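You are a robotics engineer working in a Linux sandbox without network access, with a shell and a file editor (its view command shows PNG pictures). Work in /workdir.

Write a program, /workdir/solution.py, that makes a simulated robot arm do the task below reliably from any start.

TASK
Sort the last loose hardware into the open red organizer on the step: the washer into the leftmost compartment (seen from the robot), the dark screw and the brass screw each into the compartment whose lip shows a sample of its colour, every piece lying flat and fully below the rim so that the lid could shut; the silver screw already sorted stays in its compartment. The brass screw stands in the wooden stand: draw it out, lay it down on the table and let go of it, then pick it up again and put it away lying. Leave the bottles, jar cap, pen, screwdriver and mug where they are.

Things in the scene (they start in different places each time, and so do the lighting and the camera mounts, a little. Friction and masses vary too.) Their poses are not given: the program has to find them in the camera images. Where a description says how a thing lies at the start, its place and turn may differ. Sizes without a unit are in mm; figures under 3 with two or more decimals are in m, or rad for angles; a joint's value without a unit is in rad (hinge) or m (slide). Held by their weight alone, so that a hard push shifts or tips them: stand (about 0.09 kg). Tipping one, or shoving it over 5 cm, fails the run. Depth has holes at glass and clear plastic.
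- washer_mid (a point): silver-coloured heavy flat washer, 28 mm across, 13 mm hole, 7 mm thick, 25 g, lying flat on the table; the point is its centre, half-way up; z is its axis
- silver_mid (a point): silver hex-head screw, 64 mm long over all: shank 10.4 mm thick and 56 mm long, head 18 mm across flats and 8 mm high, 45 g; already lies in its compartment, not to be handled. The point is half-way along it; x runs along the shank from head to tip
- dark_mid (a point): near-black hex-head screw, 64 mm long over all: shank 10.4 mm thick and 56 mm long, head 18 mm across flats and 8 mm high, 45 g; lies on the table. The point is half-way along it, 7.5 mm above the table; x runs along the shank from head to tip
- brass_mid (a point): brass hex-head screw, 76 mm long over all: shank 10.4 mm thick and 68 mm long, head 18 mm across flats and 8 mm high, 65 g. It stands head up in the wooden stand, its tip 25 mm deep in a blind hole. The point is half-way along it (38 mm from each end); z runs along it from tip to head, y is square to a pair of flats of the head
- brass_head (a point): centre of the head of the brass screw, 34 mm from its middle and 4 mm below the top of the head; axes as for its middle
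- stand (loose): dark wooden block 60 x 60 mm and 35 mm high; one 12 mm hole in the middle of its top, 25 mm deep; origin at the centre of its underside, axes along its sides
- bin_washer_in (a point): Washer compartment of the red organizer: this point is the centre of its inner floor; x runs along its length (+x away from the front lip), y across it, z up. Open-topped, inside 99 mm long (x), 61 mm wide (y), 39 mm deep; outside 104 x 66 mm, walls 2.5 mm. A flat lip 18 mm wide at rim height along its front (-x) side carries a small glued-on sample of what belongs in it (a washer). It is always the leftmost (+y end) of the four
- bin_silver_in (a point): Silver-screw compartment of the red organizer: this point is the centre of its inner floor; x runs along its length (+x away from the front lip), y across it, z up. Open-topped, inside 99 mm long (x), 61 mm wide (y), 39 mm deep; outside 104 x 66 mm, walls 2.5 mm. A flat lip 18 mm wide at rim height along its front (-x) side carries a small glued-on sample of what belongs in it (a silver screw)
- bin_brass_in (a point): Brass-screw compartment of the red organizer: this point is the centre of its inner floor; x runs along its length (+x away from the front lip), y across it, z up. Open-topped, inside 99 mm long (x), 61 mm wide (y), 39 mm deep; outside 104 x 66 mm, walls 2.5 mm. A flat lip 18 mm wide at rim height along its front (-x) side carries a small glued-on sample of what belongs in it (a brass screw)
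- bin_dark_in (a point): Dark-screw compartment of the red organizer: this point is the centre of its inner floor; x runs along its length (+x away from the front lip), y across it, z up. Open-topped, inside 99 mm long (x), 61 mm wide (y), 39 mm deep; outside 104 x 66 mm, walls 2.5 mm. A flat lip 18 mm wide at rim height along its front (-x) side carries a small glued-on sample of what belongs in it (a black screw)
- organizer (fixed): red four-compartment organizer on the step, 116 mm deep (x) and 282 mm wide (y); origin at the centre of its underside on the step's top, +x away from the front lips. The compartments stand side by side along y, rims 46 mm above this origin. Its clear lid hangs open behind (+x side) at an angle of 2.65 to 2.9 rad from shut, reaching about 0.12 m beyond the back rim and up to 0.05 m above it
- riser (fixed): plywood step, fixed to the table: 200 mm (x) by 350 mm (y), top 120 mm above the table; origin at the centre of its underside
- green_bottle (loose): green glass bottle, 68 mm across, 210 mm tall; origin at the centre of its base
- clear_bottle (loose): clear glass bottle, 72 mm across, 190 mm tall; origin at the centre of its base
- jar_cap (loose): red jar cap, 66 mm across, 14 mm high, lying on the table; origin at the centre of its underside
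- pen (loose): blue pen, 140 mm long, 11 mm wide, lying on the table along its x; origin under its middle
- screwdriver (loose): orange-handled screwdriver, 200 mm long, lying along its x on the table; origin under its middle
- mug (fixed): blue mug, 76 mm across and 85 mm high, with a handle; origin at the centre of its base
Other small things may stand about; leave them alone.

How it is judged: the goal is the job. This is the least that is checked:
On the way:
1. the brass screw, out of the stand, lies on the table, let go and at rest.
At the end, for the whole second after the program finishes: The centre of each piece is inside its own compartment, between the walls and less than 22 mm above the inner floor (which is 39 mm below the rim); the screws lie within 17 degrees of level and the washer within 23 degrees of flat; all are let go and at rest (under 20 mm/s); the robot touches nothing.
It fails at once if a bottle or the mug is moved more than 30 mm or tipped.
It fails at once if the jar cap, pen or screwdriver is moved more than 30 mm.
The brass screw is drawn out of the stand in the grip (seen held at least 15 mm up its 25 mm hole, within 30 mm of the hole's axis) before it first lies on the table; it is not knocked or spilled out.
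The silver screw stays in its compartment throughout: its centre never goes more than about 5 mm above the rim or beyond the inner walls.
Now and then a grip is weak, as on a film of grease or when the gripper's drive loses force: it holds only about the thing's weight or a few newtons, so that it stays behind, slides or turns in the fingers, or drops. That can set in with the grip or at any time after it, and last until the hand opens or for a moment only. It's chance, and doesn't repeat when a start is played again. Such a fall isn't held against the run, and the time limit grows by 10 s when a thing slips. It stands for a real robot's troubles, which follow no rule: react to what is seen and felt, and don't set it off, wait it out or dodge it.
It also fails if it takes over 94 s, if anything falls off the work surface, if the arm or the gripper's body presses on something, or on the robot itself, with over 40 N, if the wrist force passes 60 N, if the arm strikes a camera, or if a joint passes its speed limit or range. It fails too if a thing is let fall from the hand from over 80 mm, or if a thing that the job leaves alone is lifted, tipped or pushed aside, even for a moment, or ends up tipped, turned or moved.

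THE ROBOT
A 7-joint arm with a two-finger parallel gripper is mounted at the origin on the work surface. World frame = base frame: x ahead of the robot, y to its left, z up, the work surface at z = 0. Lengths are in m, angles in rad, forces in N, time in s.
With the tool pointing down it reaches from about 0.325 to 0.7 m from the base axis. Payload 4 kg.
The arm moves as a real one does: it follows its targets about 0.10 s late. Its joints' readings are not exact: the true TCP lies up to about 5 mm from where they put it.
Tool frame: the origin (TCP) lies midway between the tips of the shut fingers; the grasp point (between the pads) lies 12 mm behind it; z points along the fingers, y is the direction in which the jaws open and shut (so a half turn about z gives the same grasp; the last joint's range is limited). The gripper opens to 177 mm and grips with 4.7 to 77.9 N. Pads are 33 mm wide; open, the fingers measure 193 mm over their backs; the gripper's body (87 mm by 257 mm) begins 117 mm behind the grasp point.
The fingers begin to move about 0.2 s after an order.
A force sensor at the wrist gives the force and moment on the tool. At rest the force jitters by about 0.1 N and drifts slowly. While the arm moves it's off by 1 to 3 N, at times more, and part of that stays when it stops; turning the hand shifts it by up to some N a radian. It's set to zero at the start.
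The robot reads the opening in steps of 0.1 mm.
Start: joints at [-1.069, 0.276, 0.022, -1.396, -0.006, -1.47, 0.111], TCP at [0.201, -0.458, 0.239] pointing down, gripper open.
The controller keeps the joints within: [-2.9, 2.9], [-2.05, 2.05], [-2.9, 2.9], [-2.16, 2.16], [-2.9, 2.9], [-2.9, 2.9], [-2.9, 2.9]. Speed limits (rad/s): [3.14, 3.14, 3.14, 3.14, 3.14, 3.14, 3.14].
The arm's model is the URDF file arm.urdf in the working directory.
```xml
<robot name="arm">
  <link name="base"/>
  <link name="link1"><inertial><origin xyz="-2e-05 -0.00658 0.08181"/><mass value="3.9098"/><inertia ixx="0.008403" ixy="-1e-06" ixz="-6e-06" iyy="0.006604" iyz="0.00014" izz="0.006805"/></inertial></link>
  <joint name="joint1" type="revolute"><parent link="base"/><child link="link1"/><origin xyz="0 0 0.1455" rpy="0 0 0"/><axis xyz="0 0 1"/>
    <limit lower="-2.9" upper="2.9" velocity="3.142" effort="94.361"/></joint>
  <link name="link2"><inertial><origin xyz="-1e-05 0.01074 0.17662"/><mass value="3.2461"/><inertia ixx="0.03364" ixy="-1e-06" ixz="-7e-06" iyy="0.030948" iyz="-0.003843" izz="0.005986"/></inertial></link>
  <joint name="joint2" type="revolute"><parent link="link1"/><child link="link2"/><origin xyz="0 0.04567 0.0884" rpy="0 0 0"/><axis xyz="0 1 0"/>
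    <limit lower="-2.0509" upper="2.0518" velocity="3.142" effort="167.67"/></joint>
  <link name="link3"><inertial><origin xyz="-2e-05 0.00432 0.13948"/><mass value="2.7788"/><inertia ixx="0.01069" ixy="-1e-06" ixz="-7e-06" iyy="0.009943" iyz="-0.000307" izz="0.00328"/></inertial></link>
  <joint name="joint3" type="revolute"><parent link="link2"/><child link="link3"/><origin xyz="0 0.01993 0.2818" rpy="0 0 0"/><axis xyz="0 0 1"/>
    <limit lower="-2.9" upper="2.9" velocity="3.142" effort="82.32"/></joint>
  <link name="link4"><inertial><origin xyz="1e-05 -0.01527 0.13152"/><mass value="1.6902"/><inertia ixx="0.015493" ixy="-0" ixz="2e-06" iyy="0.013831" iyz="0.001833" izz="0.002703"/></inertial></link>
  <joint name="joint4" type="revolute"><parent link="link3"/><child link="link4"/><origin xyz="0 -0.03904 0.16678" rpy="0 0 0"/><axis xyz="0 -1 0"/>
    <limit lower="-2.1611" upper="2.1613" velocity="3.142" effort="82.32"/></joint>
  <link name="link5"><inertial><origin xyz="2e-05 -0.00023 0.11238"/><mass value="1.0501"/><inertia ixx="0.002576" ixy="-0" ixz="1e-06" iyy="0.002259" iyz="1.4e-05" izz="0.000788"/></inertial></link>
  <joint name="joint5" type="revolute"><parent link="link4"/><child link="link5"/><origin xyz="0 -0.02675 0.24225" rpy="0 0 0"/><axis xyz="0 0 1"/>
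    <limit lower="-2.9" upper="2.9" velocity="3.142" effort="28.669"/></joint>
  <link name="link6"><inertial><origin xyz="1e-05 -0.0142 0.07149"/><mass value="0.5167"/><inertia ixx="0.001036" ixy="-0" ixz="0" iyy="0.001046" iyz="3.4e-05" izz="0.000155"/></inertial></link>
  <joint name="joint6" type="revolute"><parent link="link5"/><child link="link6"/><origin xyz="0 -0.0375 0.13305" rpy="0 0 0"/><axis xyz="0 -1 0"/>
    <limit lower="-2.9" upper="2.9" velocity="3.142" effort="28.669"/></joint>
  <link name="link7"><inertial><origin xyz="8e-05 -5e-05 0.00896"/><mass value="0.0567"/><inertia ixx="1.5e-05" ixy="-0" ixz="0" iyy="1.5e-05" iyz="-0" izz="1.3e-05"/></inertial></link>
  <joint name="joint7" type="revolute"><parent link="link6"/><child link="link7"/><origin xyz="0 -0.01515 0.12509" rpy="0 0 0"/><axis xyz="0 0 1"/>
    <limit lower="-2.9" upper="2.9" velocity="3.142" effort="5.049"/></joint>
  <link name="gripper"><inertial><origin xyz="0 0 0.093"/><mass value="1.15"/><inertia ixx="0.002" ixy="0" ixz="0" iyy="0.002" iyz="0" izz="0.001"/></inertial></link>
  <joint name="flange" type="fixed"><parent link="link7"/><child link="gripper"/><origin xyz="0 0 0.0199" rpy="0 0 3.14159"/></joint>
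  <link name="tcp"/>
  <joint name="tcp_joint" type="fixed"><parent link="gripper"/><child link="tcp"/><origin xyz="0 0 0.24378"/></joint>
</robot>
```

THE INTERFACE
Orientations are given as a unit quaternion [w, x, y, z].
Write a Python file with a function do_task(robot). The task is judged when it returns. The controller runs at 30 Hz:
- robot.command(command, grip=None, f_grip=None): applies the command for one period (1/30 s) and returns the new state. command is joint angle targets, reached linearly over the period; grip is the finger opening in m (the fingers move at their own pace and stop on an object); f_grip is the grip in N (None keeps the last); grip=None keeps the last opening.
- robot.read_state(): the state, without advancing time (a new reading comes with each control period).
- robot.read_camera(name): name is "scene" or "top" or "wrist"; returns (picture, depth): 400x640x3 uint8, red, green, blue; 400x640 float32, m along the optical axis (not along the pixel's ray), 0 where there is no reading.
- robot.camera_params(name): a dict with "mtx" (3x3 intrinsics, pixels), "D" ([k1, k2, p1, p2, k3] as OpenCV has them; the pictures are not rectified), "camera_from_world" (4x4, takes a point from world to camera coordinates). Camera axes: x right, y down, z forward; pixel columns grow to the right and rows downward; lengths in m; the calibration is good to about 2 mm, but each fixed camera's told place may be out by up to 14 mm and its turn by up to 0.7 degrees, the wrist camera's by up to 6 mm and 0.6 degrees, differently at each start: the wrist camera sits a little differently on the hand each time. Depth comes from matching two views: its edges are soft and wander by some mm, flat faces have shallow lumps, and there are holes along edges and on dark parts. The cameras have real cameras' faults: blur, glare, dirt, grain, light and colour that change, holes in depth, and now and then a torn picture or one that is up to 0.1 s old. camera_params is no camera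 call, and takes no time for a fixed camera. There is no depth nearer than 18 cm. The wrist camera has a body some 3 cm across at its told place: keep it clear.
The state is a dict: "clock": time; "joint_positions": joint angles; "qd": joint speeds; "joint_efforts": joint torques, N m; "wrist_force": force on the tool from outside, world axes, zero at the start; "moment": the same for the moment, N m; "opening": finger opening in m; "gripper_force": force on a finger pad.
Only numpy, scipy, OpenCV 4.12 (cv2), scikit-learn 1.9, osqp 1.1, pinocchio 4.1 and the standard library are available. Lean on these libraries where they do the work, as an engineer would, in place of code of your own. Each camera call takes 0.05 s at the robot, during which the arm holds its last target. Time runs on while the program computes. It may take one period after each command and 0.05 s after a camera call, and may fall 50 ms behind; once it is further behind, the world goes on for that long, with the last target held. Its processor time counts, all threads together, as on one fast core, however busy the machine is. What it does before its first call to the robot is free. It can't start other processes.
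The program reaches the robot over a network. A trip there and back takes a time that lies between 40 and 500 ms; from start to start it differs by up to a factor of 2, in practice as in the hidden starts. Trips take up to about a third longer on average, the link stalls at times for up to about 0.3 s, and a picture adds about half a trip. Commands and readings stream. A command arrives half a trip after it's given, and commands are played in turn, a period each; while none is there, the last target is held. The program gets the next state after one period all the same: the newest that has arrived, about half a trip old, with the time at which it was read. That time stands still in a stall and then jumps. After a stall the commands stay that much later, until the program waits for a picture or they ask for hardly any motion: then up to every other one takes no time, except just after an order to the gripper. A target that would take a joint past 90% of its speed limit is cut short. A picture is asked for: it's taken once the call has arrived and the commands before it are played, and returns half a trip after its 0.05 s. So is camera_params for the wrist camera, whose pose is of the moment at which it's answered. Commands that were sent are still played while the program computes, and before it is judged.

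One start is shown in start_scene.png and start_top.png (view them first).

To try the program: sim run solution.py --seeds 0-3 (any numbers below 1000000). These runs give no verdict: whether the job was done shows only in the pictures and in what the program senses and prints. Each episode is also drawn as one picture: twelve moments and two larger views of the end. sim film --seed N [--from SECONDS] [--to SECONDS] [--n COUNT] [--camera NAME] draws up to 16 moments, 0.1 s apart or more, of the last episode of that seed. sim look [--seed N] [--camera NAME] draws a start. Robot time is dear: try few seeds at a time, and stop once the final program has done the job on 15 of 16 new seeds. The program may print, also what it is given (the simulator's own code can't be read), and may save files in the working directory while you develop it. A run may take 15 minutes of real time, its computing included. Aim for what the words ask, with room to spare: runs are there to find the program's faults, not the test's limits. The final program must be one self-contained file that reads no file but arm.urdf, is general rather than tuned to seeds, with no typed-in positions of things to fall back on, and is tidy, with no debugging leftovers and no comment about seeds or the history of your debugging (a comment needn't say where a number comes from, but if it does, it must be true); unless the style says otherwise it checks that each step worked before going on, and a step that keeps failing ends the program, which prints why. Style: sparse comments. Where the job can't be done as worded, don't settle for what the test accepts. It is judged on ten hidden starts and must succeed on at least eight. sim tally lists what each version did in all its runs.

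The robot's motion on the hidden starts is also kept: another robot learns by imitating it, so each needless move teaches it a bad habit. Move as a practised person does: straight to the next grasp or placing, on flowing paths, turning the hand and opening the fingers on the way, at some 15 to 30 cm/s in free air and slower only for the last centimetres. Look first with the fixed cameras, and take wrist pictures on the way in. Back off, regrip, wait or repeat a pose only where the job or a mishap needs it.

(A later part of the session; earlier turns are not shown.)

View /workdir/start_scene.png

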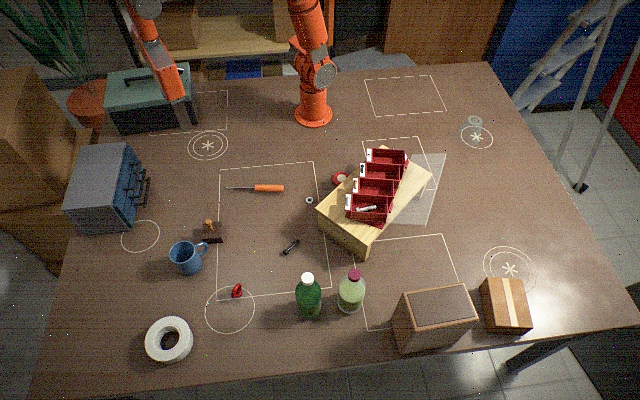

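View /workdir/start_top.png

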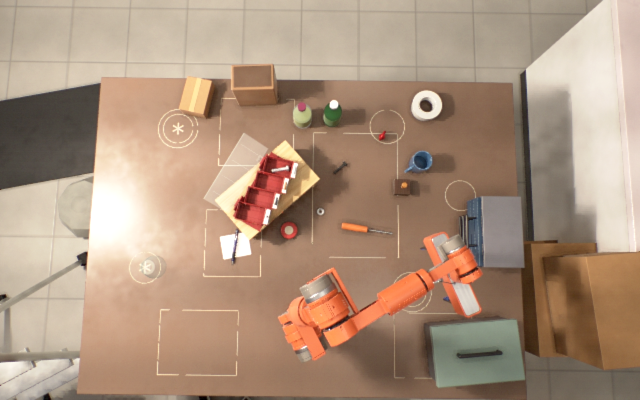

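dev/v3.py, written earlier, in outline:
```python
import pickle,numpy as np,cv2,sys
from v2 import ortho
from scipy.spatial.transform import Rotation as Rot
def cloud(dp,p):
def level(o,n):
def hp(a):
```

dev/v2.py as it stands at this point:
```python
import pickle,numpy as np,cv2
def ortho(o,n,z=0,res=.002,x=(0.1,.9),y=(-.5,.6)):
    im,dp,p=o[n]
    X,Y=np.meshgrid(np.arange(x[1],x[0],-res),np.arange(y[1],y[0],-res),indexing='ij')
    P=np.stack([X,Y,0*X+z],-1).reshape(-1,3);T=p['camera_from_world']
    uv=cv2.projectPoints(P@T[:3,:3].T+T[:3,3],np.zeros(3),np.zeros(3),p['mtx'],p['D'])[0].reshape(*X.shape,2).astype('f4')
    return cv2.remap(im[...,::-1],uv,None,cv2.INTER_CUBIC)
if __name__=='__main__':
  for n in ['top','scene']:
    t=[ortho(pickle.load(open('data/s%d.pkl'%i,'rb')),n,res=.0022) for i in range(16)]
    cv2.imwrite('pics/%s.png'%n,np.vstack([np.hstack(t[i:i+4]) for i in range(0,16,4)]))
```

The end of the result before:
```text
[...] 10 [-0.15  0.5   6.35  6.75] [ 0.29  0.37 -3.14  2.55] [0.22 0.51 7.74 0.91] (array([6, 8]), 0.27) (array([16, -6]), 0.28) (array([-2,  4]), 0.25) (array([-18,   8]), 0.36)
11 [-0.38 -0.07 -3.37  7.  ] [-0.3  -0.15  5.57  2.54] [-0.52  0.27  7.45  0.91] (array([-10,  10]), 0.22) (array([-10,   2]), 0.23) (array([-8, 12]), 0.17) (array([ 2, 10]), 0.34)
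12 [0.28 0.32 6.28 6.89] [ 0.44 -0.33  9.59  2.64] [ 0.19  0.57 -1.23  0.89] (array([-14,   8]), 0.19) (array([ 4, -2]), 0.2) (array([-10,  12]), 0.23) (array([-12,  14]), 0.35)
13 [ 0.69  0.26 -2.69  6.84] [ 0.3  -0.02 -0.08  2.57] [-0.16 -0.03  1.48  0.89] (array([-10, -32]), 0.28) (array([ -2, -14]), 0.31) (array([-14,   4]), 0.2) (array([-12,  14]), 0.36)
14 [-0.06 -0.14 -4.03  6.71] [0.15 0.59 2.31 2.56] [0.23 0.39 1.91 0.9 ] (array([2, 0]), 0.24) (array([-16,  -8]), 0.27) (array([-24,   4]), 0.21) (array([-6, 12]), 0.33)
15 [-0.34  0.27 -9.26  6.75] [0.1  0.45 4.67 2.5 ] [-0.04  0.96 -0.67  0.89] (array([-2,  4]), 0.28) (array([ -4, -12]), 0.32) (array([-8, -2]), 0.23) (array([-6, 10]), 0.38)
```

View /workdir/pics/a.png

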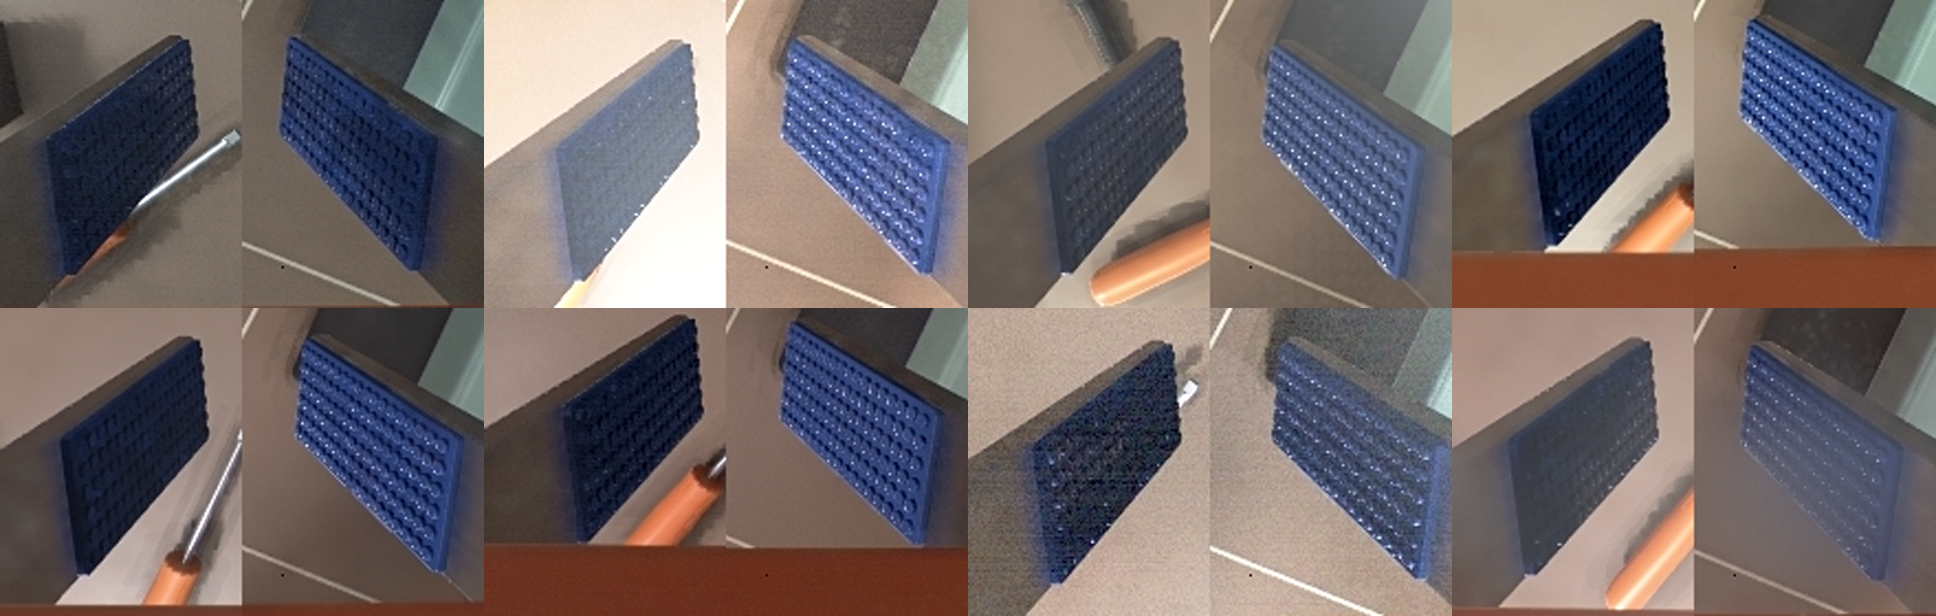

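```bash
cd /workdir; cat > dev/v4.py <<'E'
import pickle,numpy as np,cv2,sys,pinocchio as pin
sys.path.insert(0,'dev')
from v3 import cloud
np.set_printoptions(precision=4,suppress=True,linewidth=150)
m=pin.buildModelFromUrdf('arm.urdf');d=m.createData()
acc=[0,0];acc2=0;PP=[]
for i in range(16):
    o=pickle.load(open('data/s%d.pkl'%i,'rb'));im,dp,p=o['wrist']
    pin.framesForwardKinematics(m,d,o['state']['joint_positions']);T=d.oMf[m.getFrameId('tcp')].homogeneous
    C=p['camera_from_world']@T
    for k,sg in enumerate((-1,1)):
        X,Z=np.meshgrid(np.arange(-.04,.04,.0002),np.arange(-.12,.02,.0002),indexing='ij')
        P=np.stack([X,0*X+sg*.0887,Z],-1).reshape(-1,3)
        uv=cv2.projectPoints(P@C[:3,:3].T+C[:3,3],np.zeros(3),np.zeros(3),p['mtx'],p['D'])[0].reshape(*X.shape,2).astype('f4')
        w=cv2.remap(im[...,::-1],uv,None,cv2.INTER_CUBIC).astype(float)
        if i==0: acc[k]=[w,0]
        acc[k][1]=acc[k][1]+w/16
    P=cloud(dp,dict(p,camera_from_world=C))
    f=cv2.GaussianBlur(im,(0,0),1.5).astype(float);b=(f[...,2]-f[...,0])/(f.sum(2)+10)>.03
    b=cv2.erode(b.astype('u1'),np.ones((7,7)))>0
    out=[]
    for sg in(-1,1):
        k=b&(dp>0)&(dp<.27)&(P[...,1]*sg>0); out+=[np.median(P[k],0)*1e3]
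    print(i,*out)
cv2.imwrite('pics/a.png',np.vstack([np.hstack(a) for a in acc]))
E
python dev/v4.py
```

View /workdir/pics/a.png

```text
0 [ -3.6175 -92.3988 -32.9397] [ -0.6071  85.4296 -35.3359]
1 [ -0.9635 -86.8611 -38.152 ] [ -1.6735  91.0903 -35.9687]
2 [ -1.1358 -87.3108 -37.346 ] [ -3.066   90.5995 -35.6053]
3 [  4.0068 -88.3605 -33.1288] [  2.9875  89.6715 -33.0081]
4 [  1.5754 -88.4667 -38.3211] [  1.327   89.6395 -35.1317]
5 [  4.0592 -86.9024 -37.7058] [  5.409   90.8489 -33.6282]
6 [  0.8681 -87.0293 -37.7809] [  1.615   91.2359 -36.1534]
7 [  2.5765 -90.2794 -35.6723] [ -0.3503  87.5548 -36.2576]
8 [  1.8316 -90.0525 -34.6141] [  1.3252  88.2327 -33.9989]
9 [  3.2001 -85.5668 -37.7945] [  2.0834  91.9732 -35.4321]
10 [  1.9311 -92.5619 -35.9035] [ -1.4338  85.7826 -33.8992]
11 [ -1.8276 -86.478  -33.313 ] [ -3.8776  91.9745 -34.5046]
12 [  6.2594 -88.873  -37.6263] [  2.9874  88.7103 -35.6543]
13 [  3.2366 -85.4342 -36.4718] [  1.4282  92.9177 -35.2813]
14 [  0.0054 -87.0683 -37.539 ] [ -0.6722  90.4851 -35.8064]
15 [  2.874  -93.7378 -37.1203] [  1.3996  83.6714 -36.4603]
[ WARN:0@3.059] global loadsave.cpp:1063 imwrite_ Unsupported depth image for selected encoder is fallbacked to CV_8U.
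```

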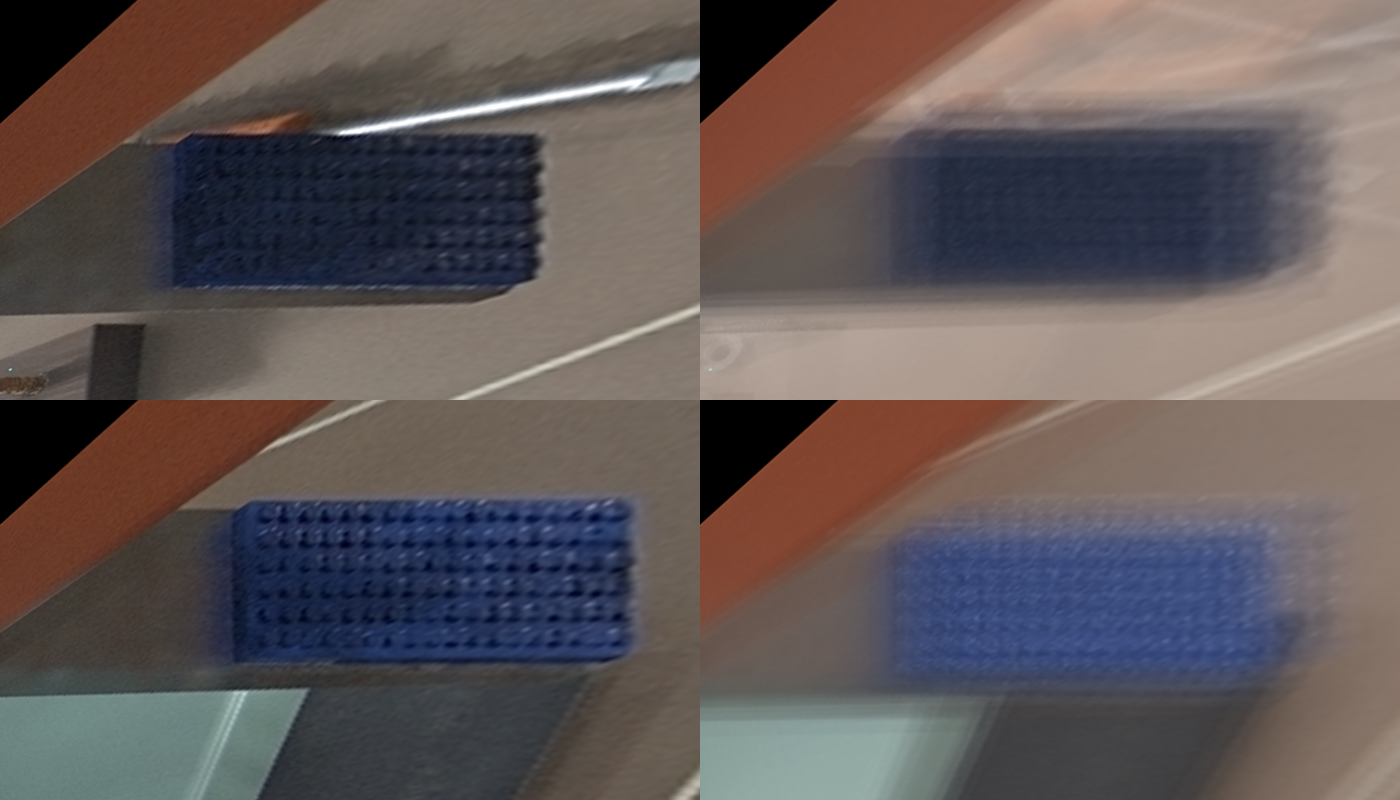

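```bash
cd /workdir; mkdir -p src; cat > src/a_head.py <<'E'
"""Sorts the washer, the dark screw and the brass screw into the red organizer.

A hand pose is [x, y, z, yaw, tilt]: the TCP, the heading of the tool's x axis (the wrist
camera's side), and a turn about the jaw axis, positive when the hand leans to the camera's side.
"""
from dataclasses import dataclass
from itertools import product

import cv2
import numpy as np
import pinocchio as pin
from scipy import ndimage
from scipy.interpolate import BSpline, CubicSpline
from scipy.optimize import least_squares
from scipy.spatial.transform import Rotation

cv2.setNumThreads(1)

DT = 1 / 30
Q_MAX = np.array([2.9, 2.05, 2.9, 2.16, 2.9, 2.9, 2.9])
MODEL = pin.buildModelFromUrdf("arm.urdf")
DATA = MODEL.createData()
TCP = MODEL.getFrameId("tcp")

STEP_Z, FLOOR_Z, RIM_Z = 0.120, 0.127, 0.166
STAND_Z, HEAD_TOP = 0.035, 0.086
PAD_HALF, PAD_LENGTH = 0.0165, 0.075


class Failure(Exception):
    pass


# ---------------------------------------------------------------- geometry

def wrap(a, period=2 * np.pi):
    return (a + period / 2) % period - period / 2


def heading(a):
    return np.array([np.cos(a), np.sin(a)])


def rot2(a):
    return np.array([[np.cos(a), -np.sin(a)], [np.sin(a), np.cos(a)]])


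def apply(T, points):
    return points @ T[:3, :3].T + T[:3, 3]


def frame(pose):
    c, s, ct, st = np.cos(pose[3]), np.sin(pose[3]), np.cos(pose[4]), np.sin(pose[4])
    return np.array([[c * ct, s, -c * st, pose[0]], [s * ct, -c, -s * st, pose[1]],
                     [-st, 0, -ct, pose[2]], [0, 0, 0, 1]])


def raised(pose, dz):
    return pose + [0, 0, dz, 0, 0]


def backed(pose, distance):
    return pose - np.r_[distance * frame(pose)[:3, 2], 0, 0]


def fk(q):
    pin.framesForwardKinematics(MODEL, DATA, q)
    return DATA.oMf[TCP].homogeneous


def ik(pose, q, steps=25):
    """Joints for a pose with the third joint left as it is, or None if out of range."""
    goal, q, free = frame(pose), q.copy(), [0, 1, 3, 4, 5, 6]
    for _ in range(steps):
        T = fk(q)
        error = np.r_[goal[:3, 3] - T[:3, 3], pin.log3(goal[:3, :3] @ T[:3, :3].T)]
        if error @ error < 1e-9:
            in_range = np.all(abs(q) < Q_MAX - 0.03) and q[3] < -0.2 and -2.0 < q[5] < -0.25
            return q if in_range else None
        J = pin.computeFrameJacobian(MODEL, DATA, q, TCP, pin.LOCAL_WORLD_ALIGNED)[:, free]
        dq = np.linalg.solve(J.T @ J + 1e-6 * np.eye(6), J.T @ error)
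        q[free] += dq / max(1, abs(dq).max() / 0.5)
    return None


def solve(pose):
    azimuth = np.arctan2(pose[1], pose[0])
    return ik(pose, np.array([azimuth, 0.5, 0.022, -1.5, 0, -1.2, azimuth - pose[3]]))

E
cat > src/b_view.py <<'E'

# ---------------------------------------------------------------- pictures

class Grid:
    """A horizontal raster: rows run along its x axis, columns along its y axis."""

    def __init__(self, centre, half, res, yaw=0.0):
        self.centre, self.res, self.yaw = np.array(centre, float), res, yaw
        self.mid = np.round(np.broadcast_to(half, 2) / res).astype(int)
        self.shape = tuple(2 * self.mid + 1)
        self.xy = self.place(np.moveaxis(np.indices(self.shape), 0, -1))

    def place(self, index):
        return (np.asarray(index) - self.mid) * self.res @ rot2(self.yaw).T + self.centre

    def index(self, xy):
        return np.round((xy - self.centre) @ rot2(self.yaw) / self.res + self.mid).astype(int)

    def at(self, z):
        return np.dstack([self.xy, np.broadcast_to(z, self.shape)])


class View:
    """A colour and depth picture with the pose of its camera."""
    rays = {}

    def __init__(self, name, picture, depth, params, pose=None):
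        self.picture, self.depth, self.K, self.D = picture, depth, params["mtx"], params["D"]
        self.pose = np.linalg.inv(params["camera_from_world"]) if pose is None else pose.copy()
        if name not in View.rays:
            pixels = np.moveaxis(np.indices(depth.shape, "f4")[::-1], 0, -1)
            xy = cv2.undistortPoints(pixels.reshape(-1, 1, 2), self.K, self.D)
            View.rays[name] = np.dstack([xy.reshape(pixels.shape), np.ones(depth.shape, "f4")])
        self.ray = View.rays[name]

    def cloud(self, stride=1):
        """World points per pixel, NaN where there is no depth."""
        depth = self.depth[::stride, ::stride, None]
        points = self.ray[::stride, ::stride] * np.where(depth > 0, depth, np.nan)
        return cv2.transform(points, self.pose[:3])

    def project(self, points):
        p = (points - self.pose[:3, 3]) @ self.pose[:3, :3]
        x, y = p[..., 0] / p[..., 2], p[..., 1] / p[..., 2]
        k1, k2, p1, p2, k3 = self.D
        r2 = np.minimum(x * x + y * y, 1.5)
        radial = 1 + r2 * (k1 + r2 * (k2 + r2 * k3))
        u = x * radial + 2 * p1 * x * y + p2 * (r2 + 2 * x * x)
        v = y * radial + p1 * (r2 + 2 * y * y) + 2 * p2 * x * y
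        return np.stack([self.K[0, 0] * u + self.K[0, 2], self.K[1, 1] * v + self.K[1, 2]], -1)

    def sample(self, points, image=None, mode=cv2.INTER_LINEAR):
        image = self.picture if image is None else image
        return cv2.remap(image, self.project(points).astype("f4"), None, mode)

    def log_colour(self, points):
        return np.log(self.sample(points).astype("f4") + 8)

    def gap(self, points):
        """How far behind the points the seen surface lies, NaN where unknown."""
        seen = self.sample(points, self.depth, cv2.INTER_NEAREST)
        return np.where(seen > 0, seen - (points - self.pose[:3, 3]) @ self.pose[:3, 2], np.nan)

    def solid_points(self, stride):
        """The cloud without the false points that soft depth edges leave in mid-air."""
        depth, kernel = self.depth, np.ones((3, 3), "u1")
        spread = cv2.dilate(depth, kernel) - cv2.erode(np.where(depth > 0, depth, 9), kernel)
        keep = ((depth > 0) & (spread < 8 * depth / self.K[0, 0]))[::stride, ::stride]
        return self.cloud(stride)[keep], self.picture[::stride, ::stride][keep]

    def level(self):
        """Corrects the camera's tilt and height so that the table is the plane z = 0."""
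        p = self.cloud(4).reshape(-1, 3)
        p = p[(abs(p[:, 2]) < 0.05) & (np.hypot(p[:, 0] - 0.35, p[:, 1]) < 0.6)]
        A, keep = np.c_[p[:, :2], np.ones(len(p))], np.ones(len(p), bool)
        for _ in range(5):
            plane = np.linalg.lstsq(A[keep], p[keep, 2], rcond=None)[0]
            residual = p[:, 2] - A @ plane
            keep = abs(residual) < 2.5 * residual[keep].std()
        self.pose[:3, :3] = pin.exp3(np.array([-plane[1], plane[0], 0.0])) @ self.pose[:3, :3]
        self.pose[2, 3] -= plane @ [*self.pose[:2, 3], 1]


def blur(image, sigma):
    return cv2.GaussianBlur(image, (0, 0), sigma)


def peak(score):
    return np.unravel_index(np.argmax(score), score.shape)


def patch_means(image, res, reach, regions):
    """For each pixel, the image's mean over each region(x, y) placed at that pixel."""
    n = round(reach / res)
    x, y = np.mgrid[-n:n + 1, -n:n + 1] * res
    masks = [region(x, y).astype("f4") for region in regions]
    return np.array([cv2.filter2D(image, -1, m / m.sum()) for m in masks])


def ring(inner, outer, sector=0, sectors=1):
    def region(x, y):
        r, angle = np.hypot(x, y), np.arctan2(y, x) % (2 * np.pi)
        return (r >= inner) & (r <= outer) & (angle * sectors // (2 * np.pi) == sector)
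    return region


def washer_score(image, res):
    """Contrast of a bright ring with its hole and with the ground all round it."""
    body = patch_means(image, res, 0.024, [ring(0.0075, 0.013, k, 6) for k in range(6)])
    ground = patch_means(image, res, 0.024, [ring(0.017, 0.023, k, 6) for k in range(6)])
    hole = patch_means(image, res, 0.006, [ring(0, 0.0045)])[0]
    return np.minimum(np.sort(body - ground, 0)[:3].mean(0), body.mean(0) - hole)


def bar_score(image, res, length, angles):
    """Contrast of a bright bar with the ground at its sides and ends, and its best heading."""
    scores, h = [], length / 2
    for angle in angles:
        def box(u0, u1, v0, v1, c=np.cos(angle), s=np.sin(angle)):
            return lambda x, y: ((x * c + y * s >= u0) & (x * c + y * s <= u1)
                                 & (y * c - x * s >= v0) & (y * c - x * s <= v1))
        m = patch_means(image, res, h + 0.024, [
            box(-h, 0, -0.005, 0.005), box(0, h, -0.005, 0.005),
            box(-h, h, 0.011, 0.02), box(-h, h, -0.02, -0.011),
            box(h + 0.006, h + 0.02, -0.007, 0.007), box(-h - 0.02, -h - 0.006, -0.007, 0.007)])
        scores.append(m[:2].min(0) - (m[2:].max(0) + m[2:].mean(0)) / 2)
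    return np.max(scores, 0), np.asarray(angles)[np.argmax(scores, 0)]

E
cat > src/c_survey.py <<'E'

# ---------------------------------------------------------------- fixed cameras

class Survey:
    """What the two fixed cameras show of the table."""

    def __init__(self, scene, top):
        self.views = scene, top
        top.depth = cv2.medianBlur(top.depth, 5)
        for view in self.views:
            view.level()
        self.register()
        self.grid = Grid((0.4, 0), (0.45, 0.72), 0.005)
        self.heights = self.height_map()

    def register(self):
        """Moves both cameras half-way to where their pictures of the table agree."""
        grid, margin, detail = Grid((0.5, -0.1), 0.42, 0.003), 12, []
        for view in self.views:
            grey = view.log_colour(grid.at(0)).mean(2)
            flat = blur((abs(view.gap(grid.at(0))) < 0.02).astype("f4"), 2) > 0.8
            detail.append(np.clip(blur(grey, 1) - blur(grey, 3), -0.1, 0.1) * flat)
        inner = detail[1][margin:-margin, margin:-margin]
        shift = (np.array(peak(cv2.matchTemplate(detail[0], inner, cv2.TM_CCORR))) - margin) * grid.res
        self.views[0].pose[:2, 3] -= shift / 2
        self.views[1].pose[:2, 3] += shift / 2

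    def height_map(self):
        maps = []
        for view in self.views:
            p, _ = view.solid_points(1)
            p = p[(p[:, 2] > -0.03) & (p[:, 2] < 0.225) & (np.hypot(p[:, 0], p[:, 1]) > 0.14)]
            cell = self.grid.index(p[:, :2])
            inside = np.all((cell >= 0) & (cell < self.grid.shape), 1)
            height = np.full(self.grid.shape, -1, "f4")
            np.maximum.at(height, tuple(cell[inside].T), p[inside, 2])
            maps.append(np.where(height > -1, height, cv2.morphologyEx(height, cv2.MORPH_CLOSE, np.ones((3, 3)))))
        scene, top = maps
        top = np.where(top > 0.02, top, 0)
        return np.where((scene > -1) & (top < scene + 0.05), scene, top).clip(0)

    def organizer(self):
        """Centre and heading of the organizer's outline."""
        p, colour = self.views[0].solid_points(1)
        colour = colour.astype("f4") + 8
        tint = np.log(colour[:, 0] / colour[:, 1])
        red = tint > np.median(tint[abs(p[:, 2]) < 0.01]) + 0.2
        red &= (p[:, 2] > STEP_Z) & (p[:, 2] < RIM_Z + 0.01) & (np.hypot(p[:, 0], p[:, 1]) > 0.2)
        cell = self.grid.index(p[red, :2]).clip(0, np.array(self.grid.shape) - 1)
        votes = np.zeros(self.grid.shape, "f4")
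        votes[tuple(cell.T)] = 1
        seed = self.grid.place(peak(blur(votes, 10)))
        best = (-np.inf,)
        for yaw in np.arctan2(seed[1], seed[0]) + np.radians(np.arange(-90, 90, 2)):
            grid = Grid(seed, (0.15, 0.23), 0.004, yaw)
            cell = ((grid.xy - self.grid.centre) / self.grid.res + self.grid.mid)[..., ::-1].astype("f4")
            height = cv2.remap(self.heights, cell, None, cv2.INTER_LINEAR)
            vote = np.where(height > RIM_Z - 0.02, 1, np.where(height > 0.1, -0.3, -1)).astype("f4")
            vote += cv2.remap(votes, cell, None, cv2.INTER_LINEAR)
            score = cv2.boxFilter(vote, -1, (71, 31))
            if score.max() > best[0]:
                best = score.max(), grid.place(peak(score)), yaw
        if best[0] < 0.4:
            raise Failure("the organizer is not to be seen")
        return best[1], best[2]

    def stand(self):
        height = self.heights.clip(0, 0.05)
        inner = patch_means(abs(height - STAND_Z), 0.005, 0.03, [ring(0.012, 0.028)])[0]
        outer = patch_means(height, 0.005, 0.065, [ring(0.05, 0.062)])[0]
        score = np.where(in_reach(self.grid.xy), -inner - outer, -1)
        if score.max() < -0.025:
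            raise Failure("the stand is not to be seen")
        return self.grid.place(peak(score))

    def candidates(self, piece):
        """Likely places and headings of a piece lying on the table, best first."""
        grid = Grid((0.42, 0), (0.34, 0.6), 0.003 if piece.length else 0.002)
        total, weight, headings = 0, 0, []
        for view in self.views:
            colour = view.log_colour(grid.at(0.006))
            if piece.length:
                score, angle = bar_score(piece.stands_out(colour), grid.res, piece.length, np.arange(10) * np.pi / 10)
            else:
                score, angle = washer_score(piece.stands_out(colour), grid.res), np.zeros(grid.shape)
            seen = blur((view.gap(grid.at(0.006)) > -0.03).astype("f4"), 0.008 / grid.res) > 0.6
            total = total + cv2.dilate(score.clip(0), np.ones((3, 3))) * seen
            weight = weight + seen
            headings.append((score * seen, angle))
        cell = grid.index(self.grid.centre)
        low = cv2.medianBlur(self.heights, 5)[tuple(np.moveaxis(self.grid.index(grid.xy), -1, 0))] < 0.02
        score = blur((total / np.maximum(weight, 1.4) * (low & in_reach(grid.xy))).astype("f4"), 1)
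        found = []
        for _ in range(3):
            at = peak(score)
            angle = max((s[at], a[at]) for s, a in headings)[1]
            found.append((grid.place(at), angle, score[at]))
            score[np.linalg.norm(grid.xy - grid.place(at), axis=-1) < 0.06] = 0
        return found


def in_reach(xy):
    radius = np.hypot(xy[..., 0], xy[..., 1])
    return (radius > 0.3) & (radius < 0.75) & (xy[..., 0] > 0.1)


@dataclass
class Piece:
    name: str
    length: float       # zero for the washer
    width: float        # between the pads
    tint: tuple         # weights on log red, green and blue under which it looks bright

    def stands_out(self, log_colour):
        return log_colour @ np.array(self.tint, "f4")


WASHER = Piece("washer", 0, 0.028, (0, 0.3, 0.7))
DARK = Piece("dark screw", 0.064, 0.0104, (-0.6, -0.3, -0.1))
BRASS = Piece("brass screw", 0.076, 0.0104, (1, 0.3, -1.1))
E
cat > dev/t1.py <<'E'
import pickle,time,sys,glob
exec(''.join(open(f).read() for f in ['src/a_head.py','src/b_view.py','src/c_survey.py']))
np.set_printoptions(precision=3,suppress=True,linewidth=170)
t=[];hh=[]
for i in range(int(sys.argv[1]),int(sys.argv[2])):
    o=pickle.load(open('data/s%d.pkl'%i,'rb'));t0=time.time()
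    S=Survey(View('scene',*o['scene']),View('top',*o['top']));t1=time.time()
    c,yaw=S.organizer();t2=time.time();st=S.stand();t3=time.time();w=S.candidates(WASHER);t4=time.time();d=S.candidates(DARK);t5=time.time()
    print(i,np.diff([t0,t1,t2,t3,t4,t5]),c,round(yaw,2),st,w[0][0],np.array([x[2] for x in w]),d[0][0],np.array([x[2] for x in d]))
    g=Grid((.5,.05),(.4,.55),.0022)
    im=S.views[1].sample(g.at(0))[...,::-1].copy()
    h=cv2.applyColorMap((S.heights[tuple(np.moveaxis(S.grid.index(g.xy).clip(0,np.array(S.grid.shape)-1),-1,0))]/.22*255).clip(0,255).astype('u1'),cv2.COLORMAP_TURBO)
    px=lambda p:tuple(int(v) for v in g.index(p)[::-1])
    for a in(im,h):
        cv2.circle(a,px(w[0][0]),12,(0,255,0));cv2.circle(a,px(st),22,(0,255,255))
        cv2.line(a,px(d[0][0]+.05*heading(d[0][1])),px(d[0][0]-.05*heading(d[0][1])),(255,255,0))
    cv2.polylines(h,[np.array([px(c+rot2(yaw)@[a*.061,b*.141]) for a,b in[(1,1),(1,-1),(-1,-1),(-1,1)]])],True,(255,255,255))
    t.append(im[::-1,::-1]);hh.append(h[::-1,::-1])
for n,t in(('a',t),('b',hh)):cv2.imwrite('pics/%s.png'%n,np.vstack([np.hstack(t[i:i+4]) for i in range(0,len(t),4)]))
E
OMP_NUM_THREADS=1 python dev/t1.py 0 16
```

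View /workdir/pics/b.png

```text
0 [0.147 0.048 0.006 0.291 0.591] [0.473 0.295] 1.07 [ 0.465 -0.26 ] [ 0.498 -0.02 ] [0.544 0.07  0.05 ] [0.156 0.393] [0.524 0.409 0.217]
1 [0.097 0.043 0.006 0.293 0.572] [0.585 0.227] 0.9 [ 0.54 -0.3 ] [ 0.516 -0.136] [0.595 0.074 0.07 ] [0.231 0.273] [0.556 0.534 0.409]
2 [0.063 0.043 0.006 0.282 0.562] [0.515 0.078] 0.69 [ 0.54  -0.435] [ 0.464 -0.14 ] [0.572 0.08  0.061] [0.237 0.252] [0.676 0.414 0.352]
3 [0.069 0.053 0.007 0.286 0.565] [0.57  0.225] 0.71 [ 0.54  -0.295] [ 0.482 -0.2  ] [0.593 0.085 0.07 ] [ 0.384 -0.234] [0.637 0.543 0.414]
4 [0.067 0.044 0.006 0.274 0.573] [0.549 0.261] 0.86 [ 0.59 -0.24] [ 0.498 -0.078] [0.569 0.087 0.071] [ 0.471 -0.195] [0.614 0.487 0.227]
5 [0.064 0.043 0.006 0.283 0.559] [0.606 0.2  ] 0.74 [ 0.575 -0.305] [ 0.458 -0.074] [0.558 0.076 0.071] [0.234 0.321] [0.521 0.494 0.436]
6 [0.062 0.044 0.006 0.269 0.559] [0.516 0.099] 0.92 [ 0.525 -0.415] [ 0.434 -0.18 ] [0.619 0.058 0.051] [ 0.576 -0.279] [0.56  0.506 0.38 ]
7 [0.066 0.042 0.006 0.287 0.563] [0.564 0.235] 0.99 [ 0.575 -0.33 ] [ 0.488 -0.076] [0.586 0.076 0.07 ] [0.228 0.273] [0.628 0.579 0.354]
8 [0.066 0.043 0.006 0.279 0.568] [0.542 0.215] 0.82 [ 0.56  -0.345] [ 0.508 -0.25 ] [0.6   0.082 0.078] [0.21  0.291] [0.604 0.512 0.351]
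9 [0.062 0.04  0.006 0.269 0.573] [0.55  0.279] 0.91 [ 0.55  -0.215] [ 0.416 -0.102] [0.569 0.067 0.064] [ 0.525 -0.138] [0.561 0.486 0.318]
10 [0.068 0.045 0.006 0.28  0.578] [0.569 0.205] 0.79 [ 0.52  -0.265] [ 0.52  -0.092] [0.636 0.076 0.069] [0.234 0.306] [0.498 0.459 0.411]
11 [0.063 0.043 0.006 0.277 0.563] [0.519 0.162] 0.63 [ 0.58  -0.375] [ 0.564 -0.114] [0.228 0.081 0.038] [0.225 0.213] [0.502 0.439 0.267]
12 [0.07  0.042 0.006 0.269 0.579] [0.59 0.13] 0.8 [ 0.59  -0.355] [ 0.426 -0.104] [0.601 0.068 0.057] [0.285 0.264] [0.63  0.438 0.249]
13 [0.064 0.041 0.006 0.268 0.572] [0.558 0.35 ] 0.72 [ 0.53 -0.16] [ 0.456 -0.092] [0.6   0.066 0.06 ] [ 0.462 -0.003] [0.526 0.409 0.223]
14 [0.067 0.047 0.007 0.287 0.571] [0.553 0.202] 1.06 [ 0.55 -0.29] [ 0.486 -0.024] [0.47  0.085 0.059] [ 0.462 -0.21 ] [0.678 0.635 0.259]
15 [0.064 0.044 0.006 0.283 0.568] [0.595 0.231] 0.67 [ 0.545 -0.295] [ 0.6   -0.226] [0.556 0.071 0.06 ] [ 0.507 -0.168] [0.525 0.423 0.325]
```

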